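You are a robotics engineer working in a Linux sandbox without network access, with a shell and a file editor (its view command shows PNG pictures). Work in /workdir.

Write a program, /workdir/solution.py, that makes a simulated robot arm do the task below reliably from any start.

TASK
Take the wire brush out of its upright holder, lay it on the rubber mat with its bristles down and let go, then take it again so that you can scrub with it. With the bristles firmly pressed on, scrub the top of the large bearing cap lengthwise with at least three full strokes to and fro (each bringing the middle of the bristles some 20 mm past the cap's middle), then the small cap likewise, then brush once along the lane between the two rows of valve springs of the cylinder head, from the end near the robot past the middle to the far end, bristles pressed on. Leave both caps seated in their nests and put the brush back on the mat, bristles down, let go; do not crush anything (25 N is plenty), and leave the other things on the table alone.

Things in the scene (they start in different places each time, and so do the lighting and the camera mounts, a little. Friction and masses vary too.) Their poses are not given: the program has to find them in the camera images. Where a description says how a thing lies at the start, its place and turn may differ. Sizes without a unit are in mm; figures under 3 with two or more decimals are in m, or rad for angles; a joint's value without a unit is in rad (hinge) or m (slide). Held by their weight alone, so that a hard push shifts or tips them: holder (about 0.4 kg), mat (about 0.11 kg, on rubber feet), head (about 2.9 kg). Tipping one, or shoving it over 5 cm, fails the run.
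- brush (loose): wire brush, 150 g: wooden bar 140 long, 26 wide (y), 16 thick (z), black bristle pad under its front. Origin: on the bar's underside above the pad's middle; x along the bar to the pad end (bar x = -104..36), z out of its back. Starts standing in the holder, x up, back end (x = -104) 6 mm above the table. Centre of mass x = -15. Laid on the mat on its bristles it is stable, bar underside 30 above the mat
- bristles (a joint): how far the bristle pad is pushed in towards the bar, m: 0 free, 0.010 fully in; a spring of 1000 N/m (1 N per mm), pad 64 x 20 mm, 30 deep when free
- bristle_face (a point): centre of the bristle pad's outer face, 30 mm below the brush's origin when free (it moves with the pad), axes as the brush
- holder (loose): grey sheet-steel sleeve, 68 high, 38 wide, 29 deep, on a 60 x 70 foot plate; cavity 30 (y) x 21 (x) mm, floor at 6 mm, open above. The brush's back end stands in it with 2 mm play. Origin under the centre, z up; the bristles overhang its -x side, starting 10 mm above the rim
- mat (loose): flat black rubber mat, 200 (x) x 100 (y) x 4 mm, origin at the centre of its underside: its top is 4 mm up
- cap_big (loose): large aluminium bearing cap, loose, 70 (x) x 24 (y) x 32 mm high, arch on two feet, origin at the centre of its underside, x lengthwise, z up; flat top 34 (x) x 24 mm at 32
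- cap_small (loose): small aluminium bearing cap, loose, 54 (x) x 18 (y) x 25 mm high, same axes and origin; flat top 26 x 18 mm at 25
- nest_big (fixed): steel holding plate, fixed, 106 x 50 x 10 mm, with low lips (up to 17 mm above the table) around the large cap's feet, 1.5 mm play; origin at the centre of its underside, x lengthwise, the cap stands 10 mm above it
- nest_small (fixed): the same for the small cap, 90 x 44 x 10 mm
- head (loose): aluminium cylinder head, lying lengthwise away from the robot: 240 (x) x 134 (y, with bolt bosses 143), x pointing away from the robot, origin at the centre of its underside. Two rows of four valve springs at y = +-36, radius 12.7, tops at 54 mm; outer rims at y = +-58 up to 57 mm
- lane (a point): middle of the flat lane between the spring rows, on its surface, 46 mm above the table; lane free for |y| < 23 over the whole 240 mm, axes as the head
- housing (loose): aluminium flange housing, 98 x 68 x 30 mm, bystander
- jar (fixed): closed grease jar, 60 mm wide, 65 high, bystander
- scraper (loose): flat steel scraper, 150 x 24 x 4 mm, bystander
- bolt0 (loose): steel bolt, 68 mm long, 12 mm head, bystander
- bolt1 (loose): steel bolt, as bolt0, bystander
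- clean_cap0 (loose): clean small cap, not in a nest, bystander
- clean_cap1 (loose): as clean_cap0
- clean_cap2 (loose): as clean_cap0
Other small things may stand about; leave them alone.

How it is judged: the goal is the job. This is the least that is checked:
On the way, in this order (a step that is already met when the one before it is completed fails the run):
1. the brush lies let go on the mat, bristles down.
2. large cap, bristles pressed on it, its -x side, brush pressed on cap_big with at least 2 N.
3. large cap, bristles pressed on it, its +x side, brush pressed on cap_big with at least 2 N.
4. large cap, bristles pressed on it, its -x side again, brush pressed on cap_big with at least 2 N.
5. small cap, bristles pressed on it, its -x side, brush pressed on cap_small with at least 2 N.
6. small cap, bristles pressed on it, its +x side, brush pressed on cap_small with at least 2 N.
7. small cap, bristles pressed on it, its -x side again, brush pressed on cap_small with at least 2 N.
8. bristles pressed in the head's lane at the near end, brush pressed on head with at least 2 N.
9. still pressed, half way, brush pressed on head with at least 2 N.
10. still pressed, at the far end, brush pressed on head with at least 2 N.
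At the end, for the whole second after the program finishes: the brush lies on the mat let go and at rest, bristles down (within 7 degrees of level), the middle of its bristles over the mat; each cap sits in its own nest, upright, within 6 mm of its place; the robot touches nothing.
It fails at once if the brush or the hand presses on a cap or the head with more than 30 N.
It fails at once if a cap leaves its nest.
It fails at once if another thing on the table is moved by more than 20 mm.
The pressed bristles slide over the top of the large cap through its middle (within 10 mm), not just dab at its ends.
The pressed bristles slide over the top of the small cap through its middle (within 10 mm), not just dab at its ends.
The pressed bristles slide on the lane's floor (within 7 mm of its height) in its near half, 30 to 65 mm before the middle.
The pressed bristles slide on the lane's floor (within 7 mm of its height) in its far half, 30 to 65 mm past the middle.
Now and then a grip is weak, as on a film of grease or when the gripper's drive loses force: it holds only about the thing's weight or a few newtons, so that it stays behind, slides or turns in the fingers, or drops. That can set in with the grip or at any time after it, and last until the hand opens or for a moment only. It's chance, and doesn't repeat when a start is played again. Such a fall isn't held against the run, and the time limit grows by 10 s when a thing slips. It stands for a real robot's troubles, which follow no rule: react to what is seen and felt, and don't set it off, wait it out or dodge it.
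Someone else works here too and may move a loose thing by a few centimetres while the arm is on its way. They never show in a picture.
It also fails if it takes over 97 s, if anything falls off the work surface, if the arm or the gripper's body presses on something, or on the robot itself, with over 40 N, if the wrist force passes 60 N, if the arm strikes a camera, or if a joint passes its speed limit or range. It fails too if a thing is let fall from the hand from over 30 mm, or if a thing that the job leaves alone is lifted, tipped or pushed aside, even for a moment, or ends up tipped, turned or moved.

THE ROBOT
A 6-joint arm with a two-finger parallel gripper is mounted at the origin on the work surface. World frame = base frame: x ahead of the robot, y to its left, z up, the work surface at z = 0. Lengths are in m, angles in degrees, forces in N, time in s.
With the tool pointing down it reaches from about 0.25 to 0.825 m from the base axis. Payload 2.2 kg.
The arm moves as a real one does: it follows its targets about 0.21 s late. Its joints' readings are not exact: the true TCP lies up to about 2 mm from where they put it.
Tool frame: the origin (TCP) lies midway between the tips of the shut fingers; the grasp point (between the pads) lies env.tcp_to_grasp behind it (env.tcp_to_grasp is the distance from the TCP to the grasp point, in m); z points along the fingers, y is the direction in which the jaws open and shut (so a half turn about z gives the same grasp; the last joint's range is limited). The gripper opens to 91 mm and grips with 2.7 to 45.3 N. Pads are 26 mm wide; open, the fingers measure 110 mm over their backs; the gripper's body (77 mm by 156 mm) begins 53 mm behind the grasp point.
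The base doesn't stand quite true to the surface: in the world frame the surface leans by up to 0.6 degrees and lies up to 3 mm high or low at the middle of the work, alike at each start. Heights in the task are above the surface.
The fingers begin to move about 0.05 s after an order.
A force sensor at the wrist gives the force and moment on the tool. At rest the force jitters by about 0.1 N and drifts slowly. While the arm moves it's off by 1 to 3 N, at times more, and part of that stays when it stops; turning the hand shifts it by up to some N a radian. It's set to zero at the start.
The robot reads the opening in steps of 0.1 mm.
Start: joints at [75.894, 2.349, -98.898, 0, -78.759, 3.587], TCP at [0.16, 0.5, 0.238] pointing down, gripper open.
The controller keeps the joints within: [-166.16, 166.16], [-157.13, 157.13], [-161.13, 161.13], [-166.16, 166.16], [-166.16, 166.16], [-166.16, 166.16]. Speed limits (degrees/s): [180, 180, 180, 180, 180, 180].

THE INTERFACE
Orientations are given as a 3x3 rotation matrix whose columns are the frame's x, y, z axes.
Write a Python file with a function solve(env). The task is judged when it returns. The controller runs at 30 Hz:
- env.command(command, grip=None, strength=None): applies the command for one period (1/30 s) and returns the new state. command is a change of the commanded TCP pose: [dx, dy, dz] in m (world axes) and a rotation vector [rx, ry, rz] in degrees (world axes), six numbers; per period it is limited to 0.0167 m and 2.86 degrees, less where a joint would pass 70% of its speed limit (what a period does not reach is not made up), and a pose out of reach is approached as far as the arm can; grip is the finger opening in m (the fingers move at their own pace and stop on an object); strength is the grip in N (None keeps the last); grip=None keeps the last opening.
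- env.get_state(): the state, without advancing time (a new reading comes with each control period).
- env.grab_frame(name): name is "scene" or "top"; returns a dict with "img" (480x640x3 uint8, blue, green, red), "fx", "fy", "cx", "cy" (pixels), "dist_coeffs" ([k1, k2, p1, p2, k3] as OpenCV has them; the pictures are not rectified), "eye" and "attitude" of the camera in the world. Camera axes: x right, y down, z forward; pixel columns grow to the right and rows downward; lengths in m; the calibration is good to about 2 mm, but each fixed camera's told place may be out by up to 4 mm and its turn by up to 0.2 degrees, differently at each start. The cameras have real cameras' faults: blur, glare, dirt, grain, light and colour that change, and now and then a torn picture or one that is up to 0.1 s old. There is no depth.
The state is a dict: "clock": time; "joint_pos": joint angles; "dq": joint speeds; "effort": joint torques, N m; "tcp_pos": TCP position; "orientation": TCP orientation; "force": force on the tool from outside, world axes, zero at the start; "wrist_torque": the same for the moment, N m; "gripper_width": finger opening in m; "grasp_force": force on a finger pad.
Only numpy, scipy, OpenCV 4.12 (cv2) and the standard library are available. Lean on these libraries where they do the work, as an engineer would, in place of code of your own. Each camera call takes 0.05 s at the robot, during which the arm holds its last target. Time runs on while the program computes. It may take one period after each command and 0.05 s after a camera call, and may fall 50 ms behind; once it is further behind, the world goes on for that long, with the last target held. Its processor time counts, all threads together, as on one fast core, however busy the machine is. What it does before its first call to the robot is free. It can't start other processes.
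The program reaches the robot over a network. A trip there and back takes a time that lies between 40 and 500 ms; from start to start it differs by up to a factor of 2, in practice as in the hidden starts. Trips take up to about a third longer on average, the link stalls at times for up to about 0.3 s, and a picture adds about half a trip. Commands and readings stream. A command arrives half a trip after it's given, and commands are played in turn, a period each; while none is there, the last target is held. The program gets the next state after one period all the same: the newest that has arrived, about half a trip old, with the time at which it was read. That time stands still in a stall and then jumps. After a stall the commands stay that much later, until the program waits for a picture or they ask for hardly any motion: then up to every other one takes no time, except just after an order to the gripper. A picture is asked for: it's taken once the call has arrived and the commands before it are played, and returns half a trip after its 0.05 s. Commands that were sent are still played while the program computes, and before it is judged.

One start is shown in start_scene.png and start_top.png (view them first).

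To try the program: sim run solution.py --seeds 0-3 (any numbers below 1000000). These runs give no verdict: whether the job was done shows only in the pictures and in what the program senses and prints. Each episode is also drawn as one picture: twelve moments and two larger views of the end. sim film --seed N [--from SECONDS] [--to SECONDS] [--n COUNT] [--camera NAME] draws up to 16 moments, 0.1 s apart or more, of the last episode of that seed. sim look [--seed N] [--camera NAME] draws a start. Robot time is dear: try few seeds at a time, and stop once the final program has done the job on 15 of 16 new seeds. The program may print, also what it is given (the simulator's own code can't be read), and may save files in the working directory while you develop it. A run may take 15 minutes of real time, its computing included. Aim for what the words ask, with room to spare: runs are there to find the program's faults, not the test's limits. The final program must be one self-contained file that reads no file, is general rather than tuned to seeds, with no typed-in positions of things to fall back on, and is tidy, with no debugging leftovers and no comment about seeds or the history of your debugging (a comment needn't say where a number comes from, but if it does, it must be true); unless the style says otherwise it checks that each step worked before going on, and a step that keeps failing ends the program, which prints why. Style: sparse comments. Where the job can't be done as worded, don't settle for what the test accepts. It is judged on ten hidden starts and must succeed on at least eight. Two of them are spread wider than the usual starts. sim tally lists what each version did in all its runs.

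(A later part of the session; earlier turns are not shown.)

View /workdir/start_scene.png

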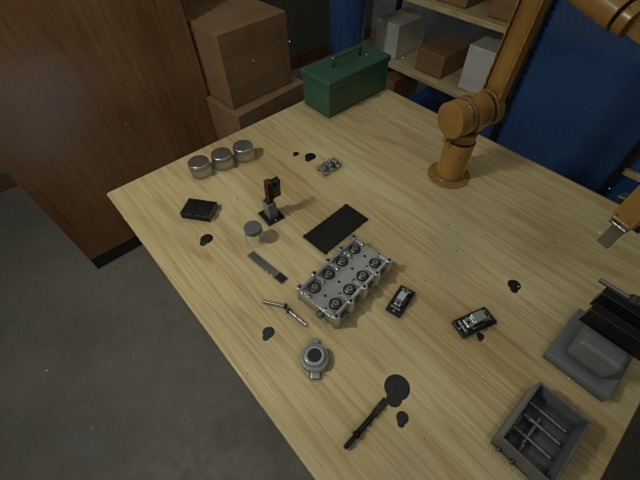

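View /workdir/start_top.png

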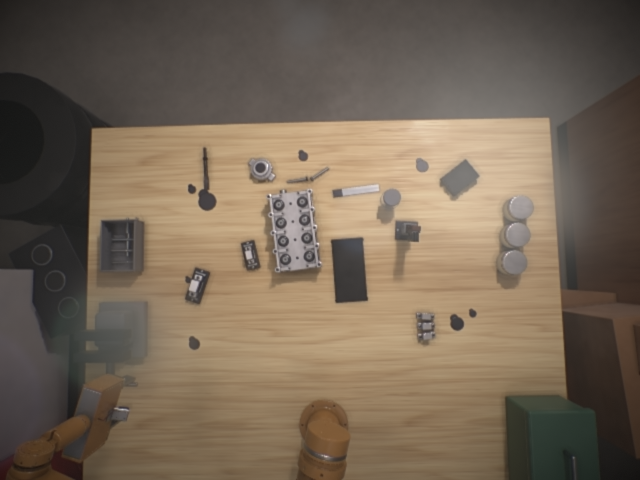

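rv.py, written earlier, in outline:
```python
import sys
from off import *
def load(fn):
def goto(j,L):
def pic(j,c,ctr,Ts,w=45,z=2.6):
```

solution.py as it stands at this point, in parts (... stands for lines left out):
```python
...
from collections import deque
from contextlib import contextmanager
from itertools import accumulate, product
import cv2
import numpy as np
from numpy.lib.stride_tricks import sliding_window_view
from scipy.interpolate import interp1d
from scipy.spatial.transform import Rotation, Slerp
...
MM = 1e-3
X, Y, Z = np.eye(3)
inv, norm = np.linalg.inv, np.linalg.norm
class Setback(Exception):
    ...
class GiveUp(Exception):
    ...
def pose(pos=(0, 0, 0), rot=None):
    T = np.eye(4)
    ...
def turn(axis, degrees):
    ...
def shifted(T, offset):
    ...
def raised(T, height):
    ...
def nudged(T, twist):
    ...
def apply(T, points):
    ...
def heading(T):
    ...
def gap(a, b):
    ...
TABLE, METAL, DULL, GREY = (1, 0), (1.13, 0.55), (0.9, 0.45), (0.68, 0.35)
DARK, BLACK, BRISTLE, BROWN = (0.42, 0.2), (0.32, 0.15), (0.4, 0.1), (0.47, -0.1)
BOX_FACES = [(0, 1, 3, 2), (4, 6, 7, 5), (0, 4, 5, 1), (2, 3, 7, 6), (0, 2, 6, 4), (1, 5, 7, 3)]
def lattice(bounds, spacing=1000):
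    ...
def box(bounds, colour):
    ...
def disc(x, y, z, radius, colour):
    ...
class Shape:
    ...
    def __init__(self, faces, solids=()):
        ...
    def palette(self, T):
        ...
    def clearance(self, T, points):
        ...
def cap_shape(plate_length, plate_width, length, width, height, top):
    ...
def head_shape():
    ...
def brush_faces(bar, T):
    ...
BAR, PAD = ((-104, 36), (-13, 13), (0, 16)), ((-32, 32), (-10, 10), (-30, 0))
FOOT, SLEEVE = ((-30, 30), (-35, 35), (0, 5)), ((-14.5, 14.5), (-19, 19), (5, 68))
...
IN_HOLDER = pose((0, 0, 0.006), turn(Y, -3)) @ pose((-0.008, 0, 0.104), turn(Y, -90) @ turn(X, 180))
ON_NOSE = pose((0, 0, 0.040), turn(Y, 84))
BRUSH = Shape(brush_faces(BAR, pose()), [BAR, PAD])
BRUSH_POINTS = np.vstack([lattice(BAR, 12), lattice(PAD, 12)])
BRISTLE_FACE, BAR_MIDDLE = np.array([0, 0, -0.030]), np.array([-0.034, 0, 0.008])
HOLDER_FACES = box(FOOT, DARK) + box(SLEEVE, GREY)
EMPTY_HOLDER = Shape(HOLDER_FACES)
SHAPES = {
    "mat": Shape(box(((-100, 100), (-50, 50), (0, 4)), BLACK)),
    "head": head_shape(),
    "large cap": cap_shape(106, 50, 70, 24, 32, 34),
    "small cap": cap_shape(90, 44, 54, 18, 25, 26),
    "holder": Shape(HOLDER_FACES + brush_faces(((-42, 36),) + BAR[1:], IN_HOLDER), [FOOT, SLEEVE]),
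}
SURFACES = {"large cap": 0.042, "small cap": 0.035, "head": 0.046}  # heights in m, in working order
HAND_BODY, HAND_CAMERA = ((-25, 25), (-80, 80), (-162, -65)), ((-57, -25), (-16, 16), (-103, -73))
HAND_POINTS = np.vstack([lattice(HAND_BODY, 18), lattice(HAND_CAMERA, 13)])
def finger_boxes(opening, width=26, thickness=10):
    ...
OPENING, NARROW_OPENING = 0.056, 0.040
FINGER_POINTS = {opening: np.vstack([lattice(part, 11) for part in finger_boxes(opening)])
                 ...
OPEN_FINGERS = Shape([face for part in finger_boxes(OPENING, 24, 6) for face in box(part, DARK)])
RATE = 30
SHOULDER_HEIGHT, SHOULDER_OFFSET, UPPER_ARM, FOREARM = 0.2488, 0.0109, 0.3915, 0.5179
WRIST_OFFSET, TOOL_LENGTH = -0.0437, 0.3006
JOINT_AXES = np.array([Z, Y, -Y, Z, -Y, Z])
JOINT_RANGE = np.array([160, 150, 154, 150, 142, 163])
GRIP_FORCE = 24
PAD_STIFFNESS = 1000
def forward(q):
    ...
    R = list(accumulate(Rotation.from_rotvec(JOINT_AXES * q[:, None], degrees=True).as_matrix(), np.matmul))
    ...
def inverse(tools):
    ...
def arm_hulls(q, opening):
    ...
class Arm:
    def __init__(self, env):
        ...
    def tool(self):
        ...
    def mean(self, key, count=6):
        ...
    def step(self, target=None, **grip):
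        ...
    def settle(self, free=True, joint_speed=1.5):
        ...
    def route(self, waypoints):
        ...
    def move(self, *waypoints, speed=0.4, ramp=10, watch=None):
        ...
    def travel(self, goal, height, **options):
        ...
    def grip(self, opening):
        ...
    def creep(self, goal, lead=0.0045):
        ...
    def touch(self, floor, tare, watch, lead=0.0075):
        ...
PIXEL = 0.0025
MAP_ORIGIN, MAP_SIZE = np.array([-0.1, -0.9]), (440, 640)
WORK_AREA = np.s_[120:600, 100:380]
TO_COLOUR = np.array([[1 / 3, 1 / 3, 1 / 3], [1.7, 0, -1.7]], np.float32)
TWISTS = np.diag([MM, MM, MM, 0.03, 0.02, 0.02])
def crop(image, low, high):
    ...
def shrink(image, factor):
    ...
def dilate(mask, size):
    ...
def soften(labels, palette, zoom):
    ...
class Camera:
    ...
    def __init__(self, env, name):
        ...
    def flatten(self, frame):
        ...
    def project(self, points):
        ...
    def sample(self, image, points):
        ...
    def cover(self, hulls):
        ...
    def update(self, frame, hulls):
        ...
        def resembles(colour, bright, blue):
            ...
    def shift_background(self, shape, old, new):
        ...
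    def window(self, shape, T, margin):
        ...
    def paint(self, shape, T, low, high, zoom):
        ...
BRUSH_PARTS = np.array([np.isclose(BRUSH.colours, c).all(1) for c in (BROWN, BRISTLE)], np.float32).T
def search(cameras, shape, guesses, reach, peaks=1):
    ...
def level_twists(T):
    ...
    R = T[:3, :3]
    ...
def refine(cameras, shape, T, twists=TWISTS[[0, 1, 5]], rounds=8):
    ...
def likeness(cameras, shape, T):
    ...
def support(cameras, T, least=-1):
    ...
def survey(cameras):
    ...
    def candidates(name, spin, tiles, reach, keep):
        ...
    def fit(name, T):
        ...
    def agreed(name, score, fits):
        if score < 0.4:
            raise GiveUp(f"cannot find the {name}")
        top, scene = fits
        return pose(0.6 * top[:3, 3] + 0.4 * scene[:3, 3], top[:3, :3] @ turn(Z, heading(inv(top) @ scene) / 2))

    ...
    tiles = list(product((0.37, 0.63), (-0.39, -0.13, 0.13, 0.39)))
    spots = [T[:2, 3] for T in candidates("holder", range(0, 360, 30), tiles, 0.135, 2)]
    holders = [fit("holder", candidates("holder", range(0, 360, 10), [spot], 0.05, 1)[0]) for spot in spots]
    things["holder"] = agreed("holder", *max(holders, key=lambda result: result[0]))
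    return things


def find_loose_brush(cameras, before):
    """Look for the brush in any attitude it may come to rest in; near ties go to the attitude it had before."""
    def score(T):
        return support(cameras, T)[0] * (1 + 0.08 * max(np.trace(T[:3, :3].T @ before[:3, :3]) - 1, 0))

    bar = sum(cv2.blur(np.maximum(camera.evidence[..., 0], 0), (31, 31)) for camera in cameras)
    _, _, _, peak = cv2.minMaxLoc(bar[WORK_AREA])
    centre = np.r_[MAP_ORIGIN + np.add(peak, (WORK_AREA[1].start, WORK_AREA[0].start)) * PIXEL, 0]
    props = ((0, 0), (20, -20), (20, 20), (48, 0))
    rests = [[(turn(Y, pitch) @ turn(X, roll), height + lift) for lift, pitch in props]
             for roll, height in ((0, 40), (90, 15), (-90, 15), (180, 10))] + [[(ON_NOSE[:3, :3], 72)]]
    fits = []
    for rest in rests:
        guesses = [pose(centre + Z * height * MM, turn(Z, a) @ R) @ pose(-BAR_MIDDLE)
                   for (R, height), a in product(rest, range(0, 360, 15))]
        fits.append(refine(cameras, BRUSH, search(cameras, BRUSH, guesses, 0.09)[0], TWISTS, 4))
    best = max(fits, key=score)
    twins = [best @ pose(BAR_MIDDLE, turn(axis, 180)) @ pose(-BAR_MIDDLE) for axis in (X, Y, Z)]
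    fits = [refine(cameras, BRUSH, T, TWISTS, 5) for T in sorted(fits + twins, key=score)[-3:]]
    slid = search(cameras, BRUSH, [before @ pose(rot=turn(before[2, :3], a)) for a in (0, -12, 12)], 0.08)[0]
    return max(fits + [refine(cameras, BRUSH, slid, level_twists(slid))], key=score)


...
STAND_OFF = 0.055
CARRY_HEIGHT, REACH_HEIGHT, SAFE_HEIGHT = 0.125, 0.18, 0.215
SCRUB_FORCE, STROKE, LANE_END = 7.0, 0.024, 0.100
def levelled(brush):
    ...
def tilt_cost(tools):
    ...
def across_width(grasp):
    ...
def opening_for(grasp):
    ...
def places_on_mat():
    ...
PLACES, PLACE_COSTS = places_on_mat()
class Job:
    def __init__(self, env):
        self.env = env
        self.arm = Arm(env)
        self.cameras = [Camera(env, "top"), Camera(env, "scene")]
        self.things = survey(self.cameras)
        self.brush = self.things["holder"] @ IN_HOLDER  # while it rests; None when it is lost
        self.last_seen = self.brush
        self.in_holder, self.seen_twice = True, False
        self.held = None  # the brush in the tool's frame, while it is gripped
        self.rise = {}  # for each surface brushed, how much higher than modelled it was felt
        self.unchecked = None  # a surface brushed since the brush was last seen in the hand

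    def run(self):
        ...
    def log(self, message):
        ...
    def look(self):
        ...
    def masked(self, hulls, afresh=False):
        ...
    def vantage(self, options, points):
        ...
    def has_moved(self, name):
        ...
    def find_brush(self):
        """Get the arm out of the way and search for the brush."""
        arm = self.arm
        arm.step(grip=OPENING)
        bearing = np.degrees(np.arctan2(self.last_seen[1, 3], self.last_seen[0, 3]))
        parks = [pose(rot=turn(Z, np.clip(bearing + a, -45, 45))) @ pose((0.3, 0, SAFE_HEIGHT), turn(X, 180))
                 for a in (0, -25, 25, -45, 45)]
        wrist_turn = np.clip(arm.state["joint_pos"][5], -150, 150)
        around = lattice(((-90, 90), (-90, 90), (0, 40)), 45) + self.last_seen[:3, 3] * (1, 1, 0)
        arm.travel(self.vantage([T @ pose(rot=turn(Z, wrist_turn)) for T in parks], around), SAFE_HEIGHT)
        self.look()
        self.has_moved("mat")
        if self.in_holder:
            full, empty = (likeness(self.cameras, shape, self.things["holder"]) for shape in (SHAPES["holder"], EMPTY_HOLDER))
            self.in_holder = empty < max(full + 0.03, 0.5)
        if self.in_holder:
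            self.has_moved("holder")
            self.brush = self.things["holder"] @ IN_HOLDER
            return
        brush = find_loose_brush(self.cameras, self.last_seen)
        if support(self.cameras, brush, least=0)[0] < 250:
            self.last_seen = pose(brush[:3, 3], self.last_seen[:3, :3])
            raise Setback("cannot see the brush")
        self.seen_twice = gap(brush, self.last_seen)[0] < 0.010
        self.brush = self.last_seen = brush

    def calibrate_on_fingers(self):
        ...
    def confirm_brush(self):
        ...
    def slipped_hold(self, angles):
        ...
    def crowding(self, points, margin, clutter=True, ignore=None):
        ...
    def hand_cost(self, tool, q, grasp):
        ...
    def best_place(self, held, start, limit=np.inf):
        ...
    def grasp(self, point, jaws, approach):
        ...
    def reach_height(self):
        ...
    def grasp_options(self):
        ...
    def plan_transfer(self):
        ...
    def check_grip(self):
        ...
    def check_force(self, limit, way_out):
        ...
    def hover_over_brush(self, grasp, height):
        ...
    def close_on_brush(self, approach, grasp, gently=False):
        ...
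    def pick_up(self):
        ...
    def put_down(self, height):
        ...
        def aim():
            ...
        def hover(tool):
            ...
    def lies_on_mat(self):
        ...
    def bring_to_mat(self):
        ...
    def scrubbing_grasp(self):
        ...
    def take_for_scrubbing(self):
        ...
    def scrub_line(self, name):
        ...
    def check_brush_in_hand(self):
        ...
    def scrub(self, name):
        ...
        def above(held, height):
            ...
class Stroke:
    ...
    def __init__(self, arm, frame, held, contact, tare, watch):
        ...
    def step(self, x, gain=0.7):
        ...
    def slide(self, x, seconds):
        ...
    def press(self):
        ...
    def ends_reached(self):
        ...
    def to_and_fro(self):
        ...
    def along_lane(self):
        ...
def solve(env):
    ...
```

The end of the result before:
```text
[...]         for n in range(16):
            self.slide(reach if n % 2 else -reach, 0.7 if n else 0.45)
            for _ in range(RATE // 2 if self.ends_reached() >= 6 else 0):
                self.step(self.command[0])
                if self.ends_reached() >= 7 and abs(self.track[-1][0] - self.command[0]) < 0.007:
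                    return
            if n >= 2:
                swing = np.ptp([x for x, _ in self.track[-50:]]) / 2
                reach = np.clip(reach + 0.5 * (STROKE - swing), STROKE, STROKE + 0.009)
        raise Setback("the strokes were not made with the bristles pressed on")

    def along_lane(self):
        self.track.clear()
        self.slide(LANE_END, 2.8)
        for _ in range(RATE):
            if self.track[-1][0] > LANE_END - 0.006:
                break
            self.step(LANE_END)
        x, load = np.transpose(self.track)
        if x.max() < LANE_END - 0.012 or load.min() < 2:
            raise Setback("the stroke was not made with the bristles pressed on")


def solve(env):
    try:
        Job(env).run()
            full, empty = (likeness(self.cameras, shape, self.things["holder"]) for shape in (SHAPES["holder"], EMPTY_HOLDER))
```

```bash
cd /workdir; python3 - <<'E'
s=open('solution.py').read()
def rep(a,b,n=1):
    global s
    assert s.count(a)==n,(a,s.count(a)); s=s.replace(a,b)
rep('''            full, empty = (likeness(self.cameras, shape, self.things["holder"]) for shape in (SHAPES["holder"], EMPTY_HOLDER))
''','''            holder = self.things["holder"]
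            full, empty = (likeness(self.cameras, shape, holder) for shape in (SHAPES["holder"], EMPTY_HOLDER))
''')
rep('''        self.cameras = [Camera(env, "top"), Camera(env, "scene")]
        self.things = survey(self.cameras)
''','''        self.cameras, self.things = first_look(env)
''')
rep('''            raise GiveUp(f"cannot find the {name}")''','''            raise Setback(f"cannot find the {name}")''')
rep("def find_loose_brush",'''def first_look(env):
    for _ in range(3):
        cameras = [Camera(env, "top"), Camera(env, "scene")]
        try:
            return cameras, survey(cameras)
        except Setback as why:
            reason = why
    raise GiveUp(reason)


def find_loose_brush''')
open('solution.py','w').write(s)
E
cat > an2.py <<'E'
from rv import *
d,j=load('keep/441116.pkl');j.things['mat']=pose((.45,-.14,0));j.things['head']=pose((.5,.06,0))
for c in j.cameras:c.cluttered[:]=False
for x,y in product((.36,.5,.62,.67,.71),(-.27,-.36,-.44)):
    o=[]
    for a in range(-75,76,15):
        j.things['holder']=pose((x,y,0),turn(Z,a));j.brush=j.things['holder']@IN_HOLDER
        try: ap,g=j.plan_transfer();c,P=j.best_place(inv(g),inverse(j.brush@ap)[0][0]);o.append('%2.0f/%3.0f'%(np.degrees(np.arccos(-(j.brush@ap)[2,2])),c))
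        except Setback:o.append('  --  ')
    print(x,y,'r %.2f'%np.hypot(x,y),*o)
E
export OMP_NUM_THREADS=1 OPENBLAS_NUM_THREADS=1; python3 an2.py; cat solution.py dev.py > t1.py; sim run t1.py --seeds 100-105 | grep -v "hold sup.*[0-9]$XX^\|drawn"
```

```text
0.36 -0.27 r 0.45 45/ 16 33/ 28 45/ 26 45/ 27 57/ 15 45/ 17 45/ 16 45/ 16 45/ 16 45/ 16 45/ 15
0.36 -0.36 r 0.51 45/ 16 45/ 26 45/ 26 45/ 27 39/ 22 45/ 17 45/ 16 45/ 16 45/ 16 45/ 15 45/ 15
0.36 -0.44 r 0.57 45/ 16 45/ 26 45/ 27 45/ 27 45/ 17 45/ 16 45/ 16 45/ 16 45/ 15 45/ 15 45/ 15
0.5 -0.27 r 0.57 45/ 16 45/ 16 45/ 26 45/ 26 45/ 27 45/ 17 45/ 16 45/ 16 45/ 16 45/ 16 45/ 15
0.5 -0.36 r 0.62 45/ 16 45/ 16 45/ 26 45/ 27 45/ 27 45/ 17 45/ 16 45/ 16 45/ 16 45/ 15 45/ 15
0.5 -0.44 r 0.67 45/ 16 39/ 21 39/ 32 39/ 32 45/ 17 45/ 16 45/ 16 45/ 16 45/ 15 45/ 15 45/ 15
0.62 -0.27 r 0.68 45/ 15 45/ 16 39/ 21 33/ 38 33/ 38 39/ 22 45/ 16 45/ 16 45/ 16 45/ 15 45/ 15
0.62 -0.36 r 0.72 39/ 21 27/ 34 27/ 44 27/ 45 27/ 45 33/ 28 39/ 21 45/ 16 45/ 15 45/ 15 45/ 15
0.62 -0.44 r 0.76 27/ 33  9/ 89   --     --    9/ 90  9/ 89 27/ 34 45/ 15 45/ 15 45/ 15 45/ 15
0.67 -0.27 r 0.72 39/ 20 33/ 27 27/ 34 27/ 44 27/ 45 27/ 45 33/ 28 45/ 16 45/ 16 45/ 15 45/ 15
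0.67 -0.36 r 0.76 27/ 33  9/ 89  9/ 89   --     --    9/ 90 27/ 34 33/ 27 45/ 15 45/ 15 45/ 15
0.67 -0.44 r 0.80  9/ 88  9/ 89  9/ 89   --    9/ 90  9/ 89  9/ 89 33/ 27 45/ 15 45/ 15 45/ 15
0.71 -0.27 r 0.76 27/ 33 27/ 33  9/ 89   --     --    9/ 90 27/ 34 27/ 34 45/ 15 45/ 15 45/ 15
0.71 -0.36 r 0.80  9/ 88  9/ 89  9/ 89   --     --    9/ 90  9/ 89 27/ 34 39/ 20 45/ 15 45/ 15
0.71 -0.44 r 0.84   --     --     --     --     --     --    9/ 89  9/ 88 39/ 20 45/ 15 45/ 15
seed 100: ran (57.76 s, 1.93 s of it while the program computed)
  peaks (forces smoothed over 0.04 s; joint_speed as a share of its limit): {'wrist_N': 8.42, 'joint_speed': 0.52}
  printed:
                  calib [1.7 3.5]
      5.3 s     confirm [ 0.  -3.9 -0. ] sup -599 -0.44
     12.5 s     hold sup 171 0.33
     14.6 s     touch 34.2 mm over floor, tare -1.4 load 4.4
     19.3 s     confirm [0.8 0.1 0. ] sup 806 0.47
     19.3 s  brush on the mat
     24.6 s     hold sup 305 0.46
                  seen [-1.1  0. ]
     26.2 s     touch 14.8 mm over floor, tare -1.5 load 4.9
                x [-24.9  26.9] y [-3.7  4.5] load 5.1 6.8 8.5 sink -0.2
     31.8 s  large cap brushed
     33.4 s     hold sup 165 0.22
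                  seen [-0.6  1.7]
     35.1 s     touch 11.9 mm over floor, tare -1.4 load 4.6
                x [-24.9  27.1] y [-3.3  3.2] load 4.0 7.0 9.9 sink -0.3
     41.1 s  small cap brushed
     43.1 s     hold sup 44 0.06
                  seen [0. 0.]
     45.0 s     touch 10.1 mm over floor, tare -1.4 load 5.0
                x [-99.7  94.4] y [-1.1  0.6] load 5.2 7.1 8.1 sink -0.6
     49.2 s     hold sup 314 0.53
                  seen [0.4 0.2]
     49.2 s  head brushed
     51.3 s     hold sup 198 0.36
     53.7 s     touch 32.0 mm over floor, tare -1.3 load 5.0
     56.4 s     confirm [-0.6 -0.1  0. ] sup 858 0.45
     56.4 s  brush on the mat
    job done; rise {'large cap': 5.8, 'small cap': 5.7, 'head': 3.8}
    /workdir/rec/467089.pkl
seed 101: ran (58.28 s, 1.98 s of it while the program computed)
  peaks (forces smoothed over 0.04 s; joint_speed as a share of its limit): {'wrist_N': 9.06, 'joint_speed': 0.51}
  printed:
                  calib [-0.3 -0.6]
      5.8 s     confirm [-0.   0.7  0. ] sup -793 -0.53
     12.5 s     hold sup -24 -0.02
     14.5 s     touch 33.9 mm over floor, tare -1.2 load 4.1
     19.2 s     confirm [ 0.7 -0.3  0. ] sup 465 0.21
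     19.2 s  brush on the mat
     24.7 s     hold sup 263 0.40
                  seen [-2.6  1.4]
     26.4 s     touch 15.1 mm over floor, tare -1.5 load 4.5
                x [-24.   23.1] y [-3.3  1.1] load 5.1 7.9 10.2 sink 0.1
     32.3 s  large cap brushed
     34.1 s     hold sup 336 0.46
                  seen [-0.7  2.7]
     35.8 s     touch 12.6 mm over floor, tare -1.5 load 4.5
                x [-25.3  27. ] y [-3.5  2.7] load 3.7 7.1 10.4 sink -0.3
     41.6 s  small cap brushed
     43.6 s     hold sup 227 0.39
                  seen [-1.6  0.5]
     45.6 s     touch 9.4 mm over floor, tare -1.7 load 4.9
                x [-100.1   94.2] y [-0.3  0.4] load 4.9 7.6 9.7 sink -0.7
     49.8 s     hold sup 296 0.47
                  seen [0.2 0.1]
     49.8 s  head brushed
     52.2 s     hold sup 217 0.42
     54.4 s     touch 31.9 mm over floor, tare -1.4 load 4.8
     56.9 s     confirm [-0.4 -0.2  0. ] sup 443 0.20
     56.9 s  brush on the mat
    job done; rise {'large cap': 6.1, 'small cap': 6.7, 'head': 4.1}
    /workdir/rec/455995.pkl
seed 102: ran (59.99 s, 1.51 s of it while the program computed)
  peaks (forces smoothed over 0.04 s; joint_speed as a share of its limit): {'wrist_N': 9.1, 'joint_speed': 0.5}; upsets: ['mat was moved 26 mm at 3.3 s']
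  printed:
                  calib [-2.1 -3.1]
      5.4 s     confirm [-0.   3.7  0. ] sup -911 -0.56
     11.7 s  the mat has moved by 30 mm
     11.7 s     hold sup 526 0.41
     16.7 s     touch 31.8 mm over floor, tare -1.6 load 4.3
     21.5 s     confirm [-3.9 -0.1  0. ] sup 499 0.26
     21.5 s  brush on the mat
     26.6 s     hold sup 279 0.45
                  seen [ 1.3 -0.1]
     28.3 s     touch 12.8 mm over floor, tare -1.4 load 4.3
                x [-26.   22.3] y [-2.2  3.1] load 5.2 8.2 10.0 sink 0.0
     34.3 s  large cap brushed
     36.2 s     hold sup 360 0.49
                  seen [-0.4  0.1]
     37.8 s     touch 13.4 mm over floor, tare -1.5 load 4.8
                x [-24.3  23.2] y [-2.9  1.9] load 4.9 7.0 8.7 sink -0.3
     43.3 s  small cap brushed
     45.4 s     hold sup 300 0.49
                  seen [0.8 0.6]
     47.2 s     touch 9.7 mm over floor, tare -1.4 load 4.9
                x [-100.    94.2] y [-0.6  0.4] load 5.0 7.4 9.1 sink -0.4
     51.5 s     hold sup 344 0.60
                  seen [2.  0.6]
     51.5 s  head brushed
     53.6 s  the mat has moved by 5 mm
     53.6 s     hold sup 149 0.28
     56.0 s     touch 31.6 mm over floor, tare -1.2 load 5.0
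     58.6 s     confirm [ 3.8 -0.9  0. ] sup 678 0.36
     58.6 s  brush on the mat
    job done; rise {'large cap': 3.8, 'small cap': 5.1, 'head': 2.9}
    /workdir/rec/449308.pkl
seed 103: ran (58.33 s, 1.98 s of it while the program computed)
  peaks (forces smoothed over 0.04 s; joint_speed as a share of its limit): {'wrist_N': 7.02, 'joint_speed': 0.42}; upsets: ['mat was moved 18 mm at 7.4 s']
  printed:
                  calib [ 1.  -3.6]
      6.3 s     confirm [-0.   3.8  0. ] sup -448 -0.25
     14.0 s  the mat has moved by 18 mm
     14.0 s     hold sup 135 0.13
     16.4 s     touch 36.8 mm over floor, tare -1.5 load 5.0
     19.6 s     confirm [0.7 0.2 0. ] sup 760 0.40
     19.6 s  brush on the mat
     24.6 s     hold sup 158 0.28
                  seen [-0.   0.1]
     26.5 s     touch 12.1 mm over floor, tare -1.7 load 4.8
                x [-25.6  24.8] y [-2.9  3.4] load 5.0 6.9 8.2 sink 0.0
     32.0 s  large cap brushed
     34.0 s     hold sup 321 0.46
                  seen [-0.9  0.3]
     35.7 s     touch 13.5 mm over floor, tare -1.6 load 4.8
                x [-25.2  22.1] y [-2.5  1.8] load 4.9 6.7 8.3 sink -0.1
     41.2 s  small cap brushed
     43.1 s     hold sup 319 0.50
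                  seen [1.3 2. ]
     45.2 s     touch 11.5 mm over floor, tare -1.7 load 4.6
                x [-99.7  94.5] y [-2.6  0.8] load 5.3 6.9 8.2 sink -1.2
     49.8 s     hold sup 257 0.45
                  seen [-0.1 -0.2]
     49.8 s  head brushed
     51.8 s     hold sup 107 0.20
     54.1 s     touch 31.8 mm over floor, tare -1.8 load 4.7
     56.9 s     confirm [-0.1  0.1  0. ] sup 754 0.40
     56.9 s  brush on the mat
    job done; rise {'large cap': 3.1, 'small cap': 4.5, 'head': 4.0}
    /workdir/rec/461243.pkl
seed 104: ran (60.59 s, 2.01 s of it while the program computed)
  peaks (forces smoothed over 0.04 s; joint_speed as a share of its limit): {'wrist_N': 10.64, 'joint_speed': 0.52}
  printed:
                  calib [-1.3 -1.9]
      5.7 s     confirm [-0.   2.3  0. ] sup -774 -0.51
     12.6 s     hold sup 273 0.29
     14.9 s     touch 30.5 mm over floor, tare -1.3 load 4.7
     19.8 s     confirm [-4.5 -0.2  0. ] sup 175 0.09
     19.8 s  brush on the mat
     25.1 s     hold sup 364 0.50
                  seen [0.9 0.7]
     26.7 s     touch 17.9 mm over floor, tare -1.3 load 4.8
                x [-27.2  23.6] y [-0.9  1.2] load 5.0 6.9 8.3 sink -0.1
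     33.6 s  large cap brushed
     35.4 s     hold sup 163 0.25
                  seen [-0.3 -0.4]
     37.2 s     touch 10.4 mm over floor, tare -1.5 load 4.7
                x [-25.   23.6] y [-2.5  0.6] load 5.1 7.8 10.0 sink 0.3
     43.3 s  small cap brushed
     45.3 s     hold sup 353 0.58
                  seen [0.6 2. ]
     47.2 s     touch 11.4 mm over floor, tare -1.3 load 4.7
                x [-100.    94.1] y [-1.3  0.3] load 5.0 8.4 11.4 sink -0.4
     52.1 s     hold sup 341 0.57
                  seen [-0.1  0.7]
     52.1 s  head brushed
     54.5 s     hold sup 132 0.26
     56.6 s     touch 35.1 mm over floor, tare -1.1 load 5.1
     59.2 s     confirm [ 0.6 -1.   0. ] sup 290 0.14
     59.2 s  brush on the mat
    job done; rise {'large cap': 8.9, 'small cap': 7.3, 'head': 6.7}
    /workdir/rec/474135.pkl
seed 105: ran (76.67 s, 2.19 s of it while the program computed)
  peaks (forces smoothed over 0.04 s; joint_speed as a share of its limit): {'wrist_N': 9.64, 'joint_speed': 0.48}; upsets: ['mat was moved 29 mm at 4.5 s']
  printed:
                  calib [-0.1 -1.7]
      6.4 s     confirm [-0.   1.7  0. ] sup -631 -0.39
     13.3 s  the mat has moved by 30 mm
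     13.3 s     hold sup 552 0.47
     15.7 s     touch 34.8 mm over floor, tare -2.0 load 4.5
     18.8 s     confirm [0.8 0.4 0. ] sup 545 0.27
     18.8 s  brush on the mat
     24.2 s     hold sup 379 0.48
                  seen [-1.8 -0.6]
     25.7 s     touch 15.1 mm over floor, tare -1.5 load 4.5
                x [-13.    0.3] y [-1.3 -0.1] load 4.7 5.1 5.7 sink -5.6
     29.2 s  large cap: the brush gives way in the fingers
     32.2 s     hold sup 35 0.07
     34.8 s     touch 26.3 mm over floor, tare -1.5 load 4.3
     37.3 s     confirm [0.5 0.2 0. ] sup 661 0.34
     37.3 s  brush on the mat
     42.5 s     hold sup 363 0.45
                  seen [-2.  -0.5]
     44.2 s     touch 14.8 mm over floor, tare -1.5 load 3.9
                x [-24.6  24.9] y [-2.4  1.2] load 3.7 6.1 8.8 sink -3.9
     50.1 s  large cap brushed
     52.0 s     hold sup 119 0.19
                  seen [-4.7  1.1]
     54.1 s     touch 6.4 mm over floor, tare -1.7 load 4.7
                x [-25.6  27.1] y [-3.1  4. ] load 4.2 7.0 9.7 sink -0.3
     59.9 s  small cap brushed
     61.8 s     hold sup 178 0.32
                  seen [0.1 0.3]
     63.6 s     touch 10.5 mm over floor, tare -1.4 load 4.6
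                x [-100.4   94.3] y [-0.6  0.4] load 5.0 8.3 10.5 sink -0.7
     68.4 s     hold sup 279 0.49
                  seen [0.2 0. ]
     68.4 s  head brushed
     70.4 s     hold sup 34 0.07
     72.8 s     touch 28.0 mm over floor, tare -1.6 load 4.3
     75.3 s     confirm [0.6 0.1 0. ] sup 684 0.36
     75.3 s  brush on the mat
    job done; rise {'large cap': 5.8, 'small cap': 0.3, 'head': -1.2}
    /workdir/rec/445033.pkl
6 run
```

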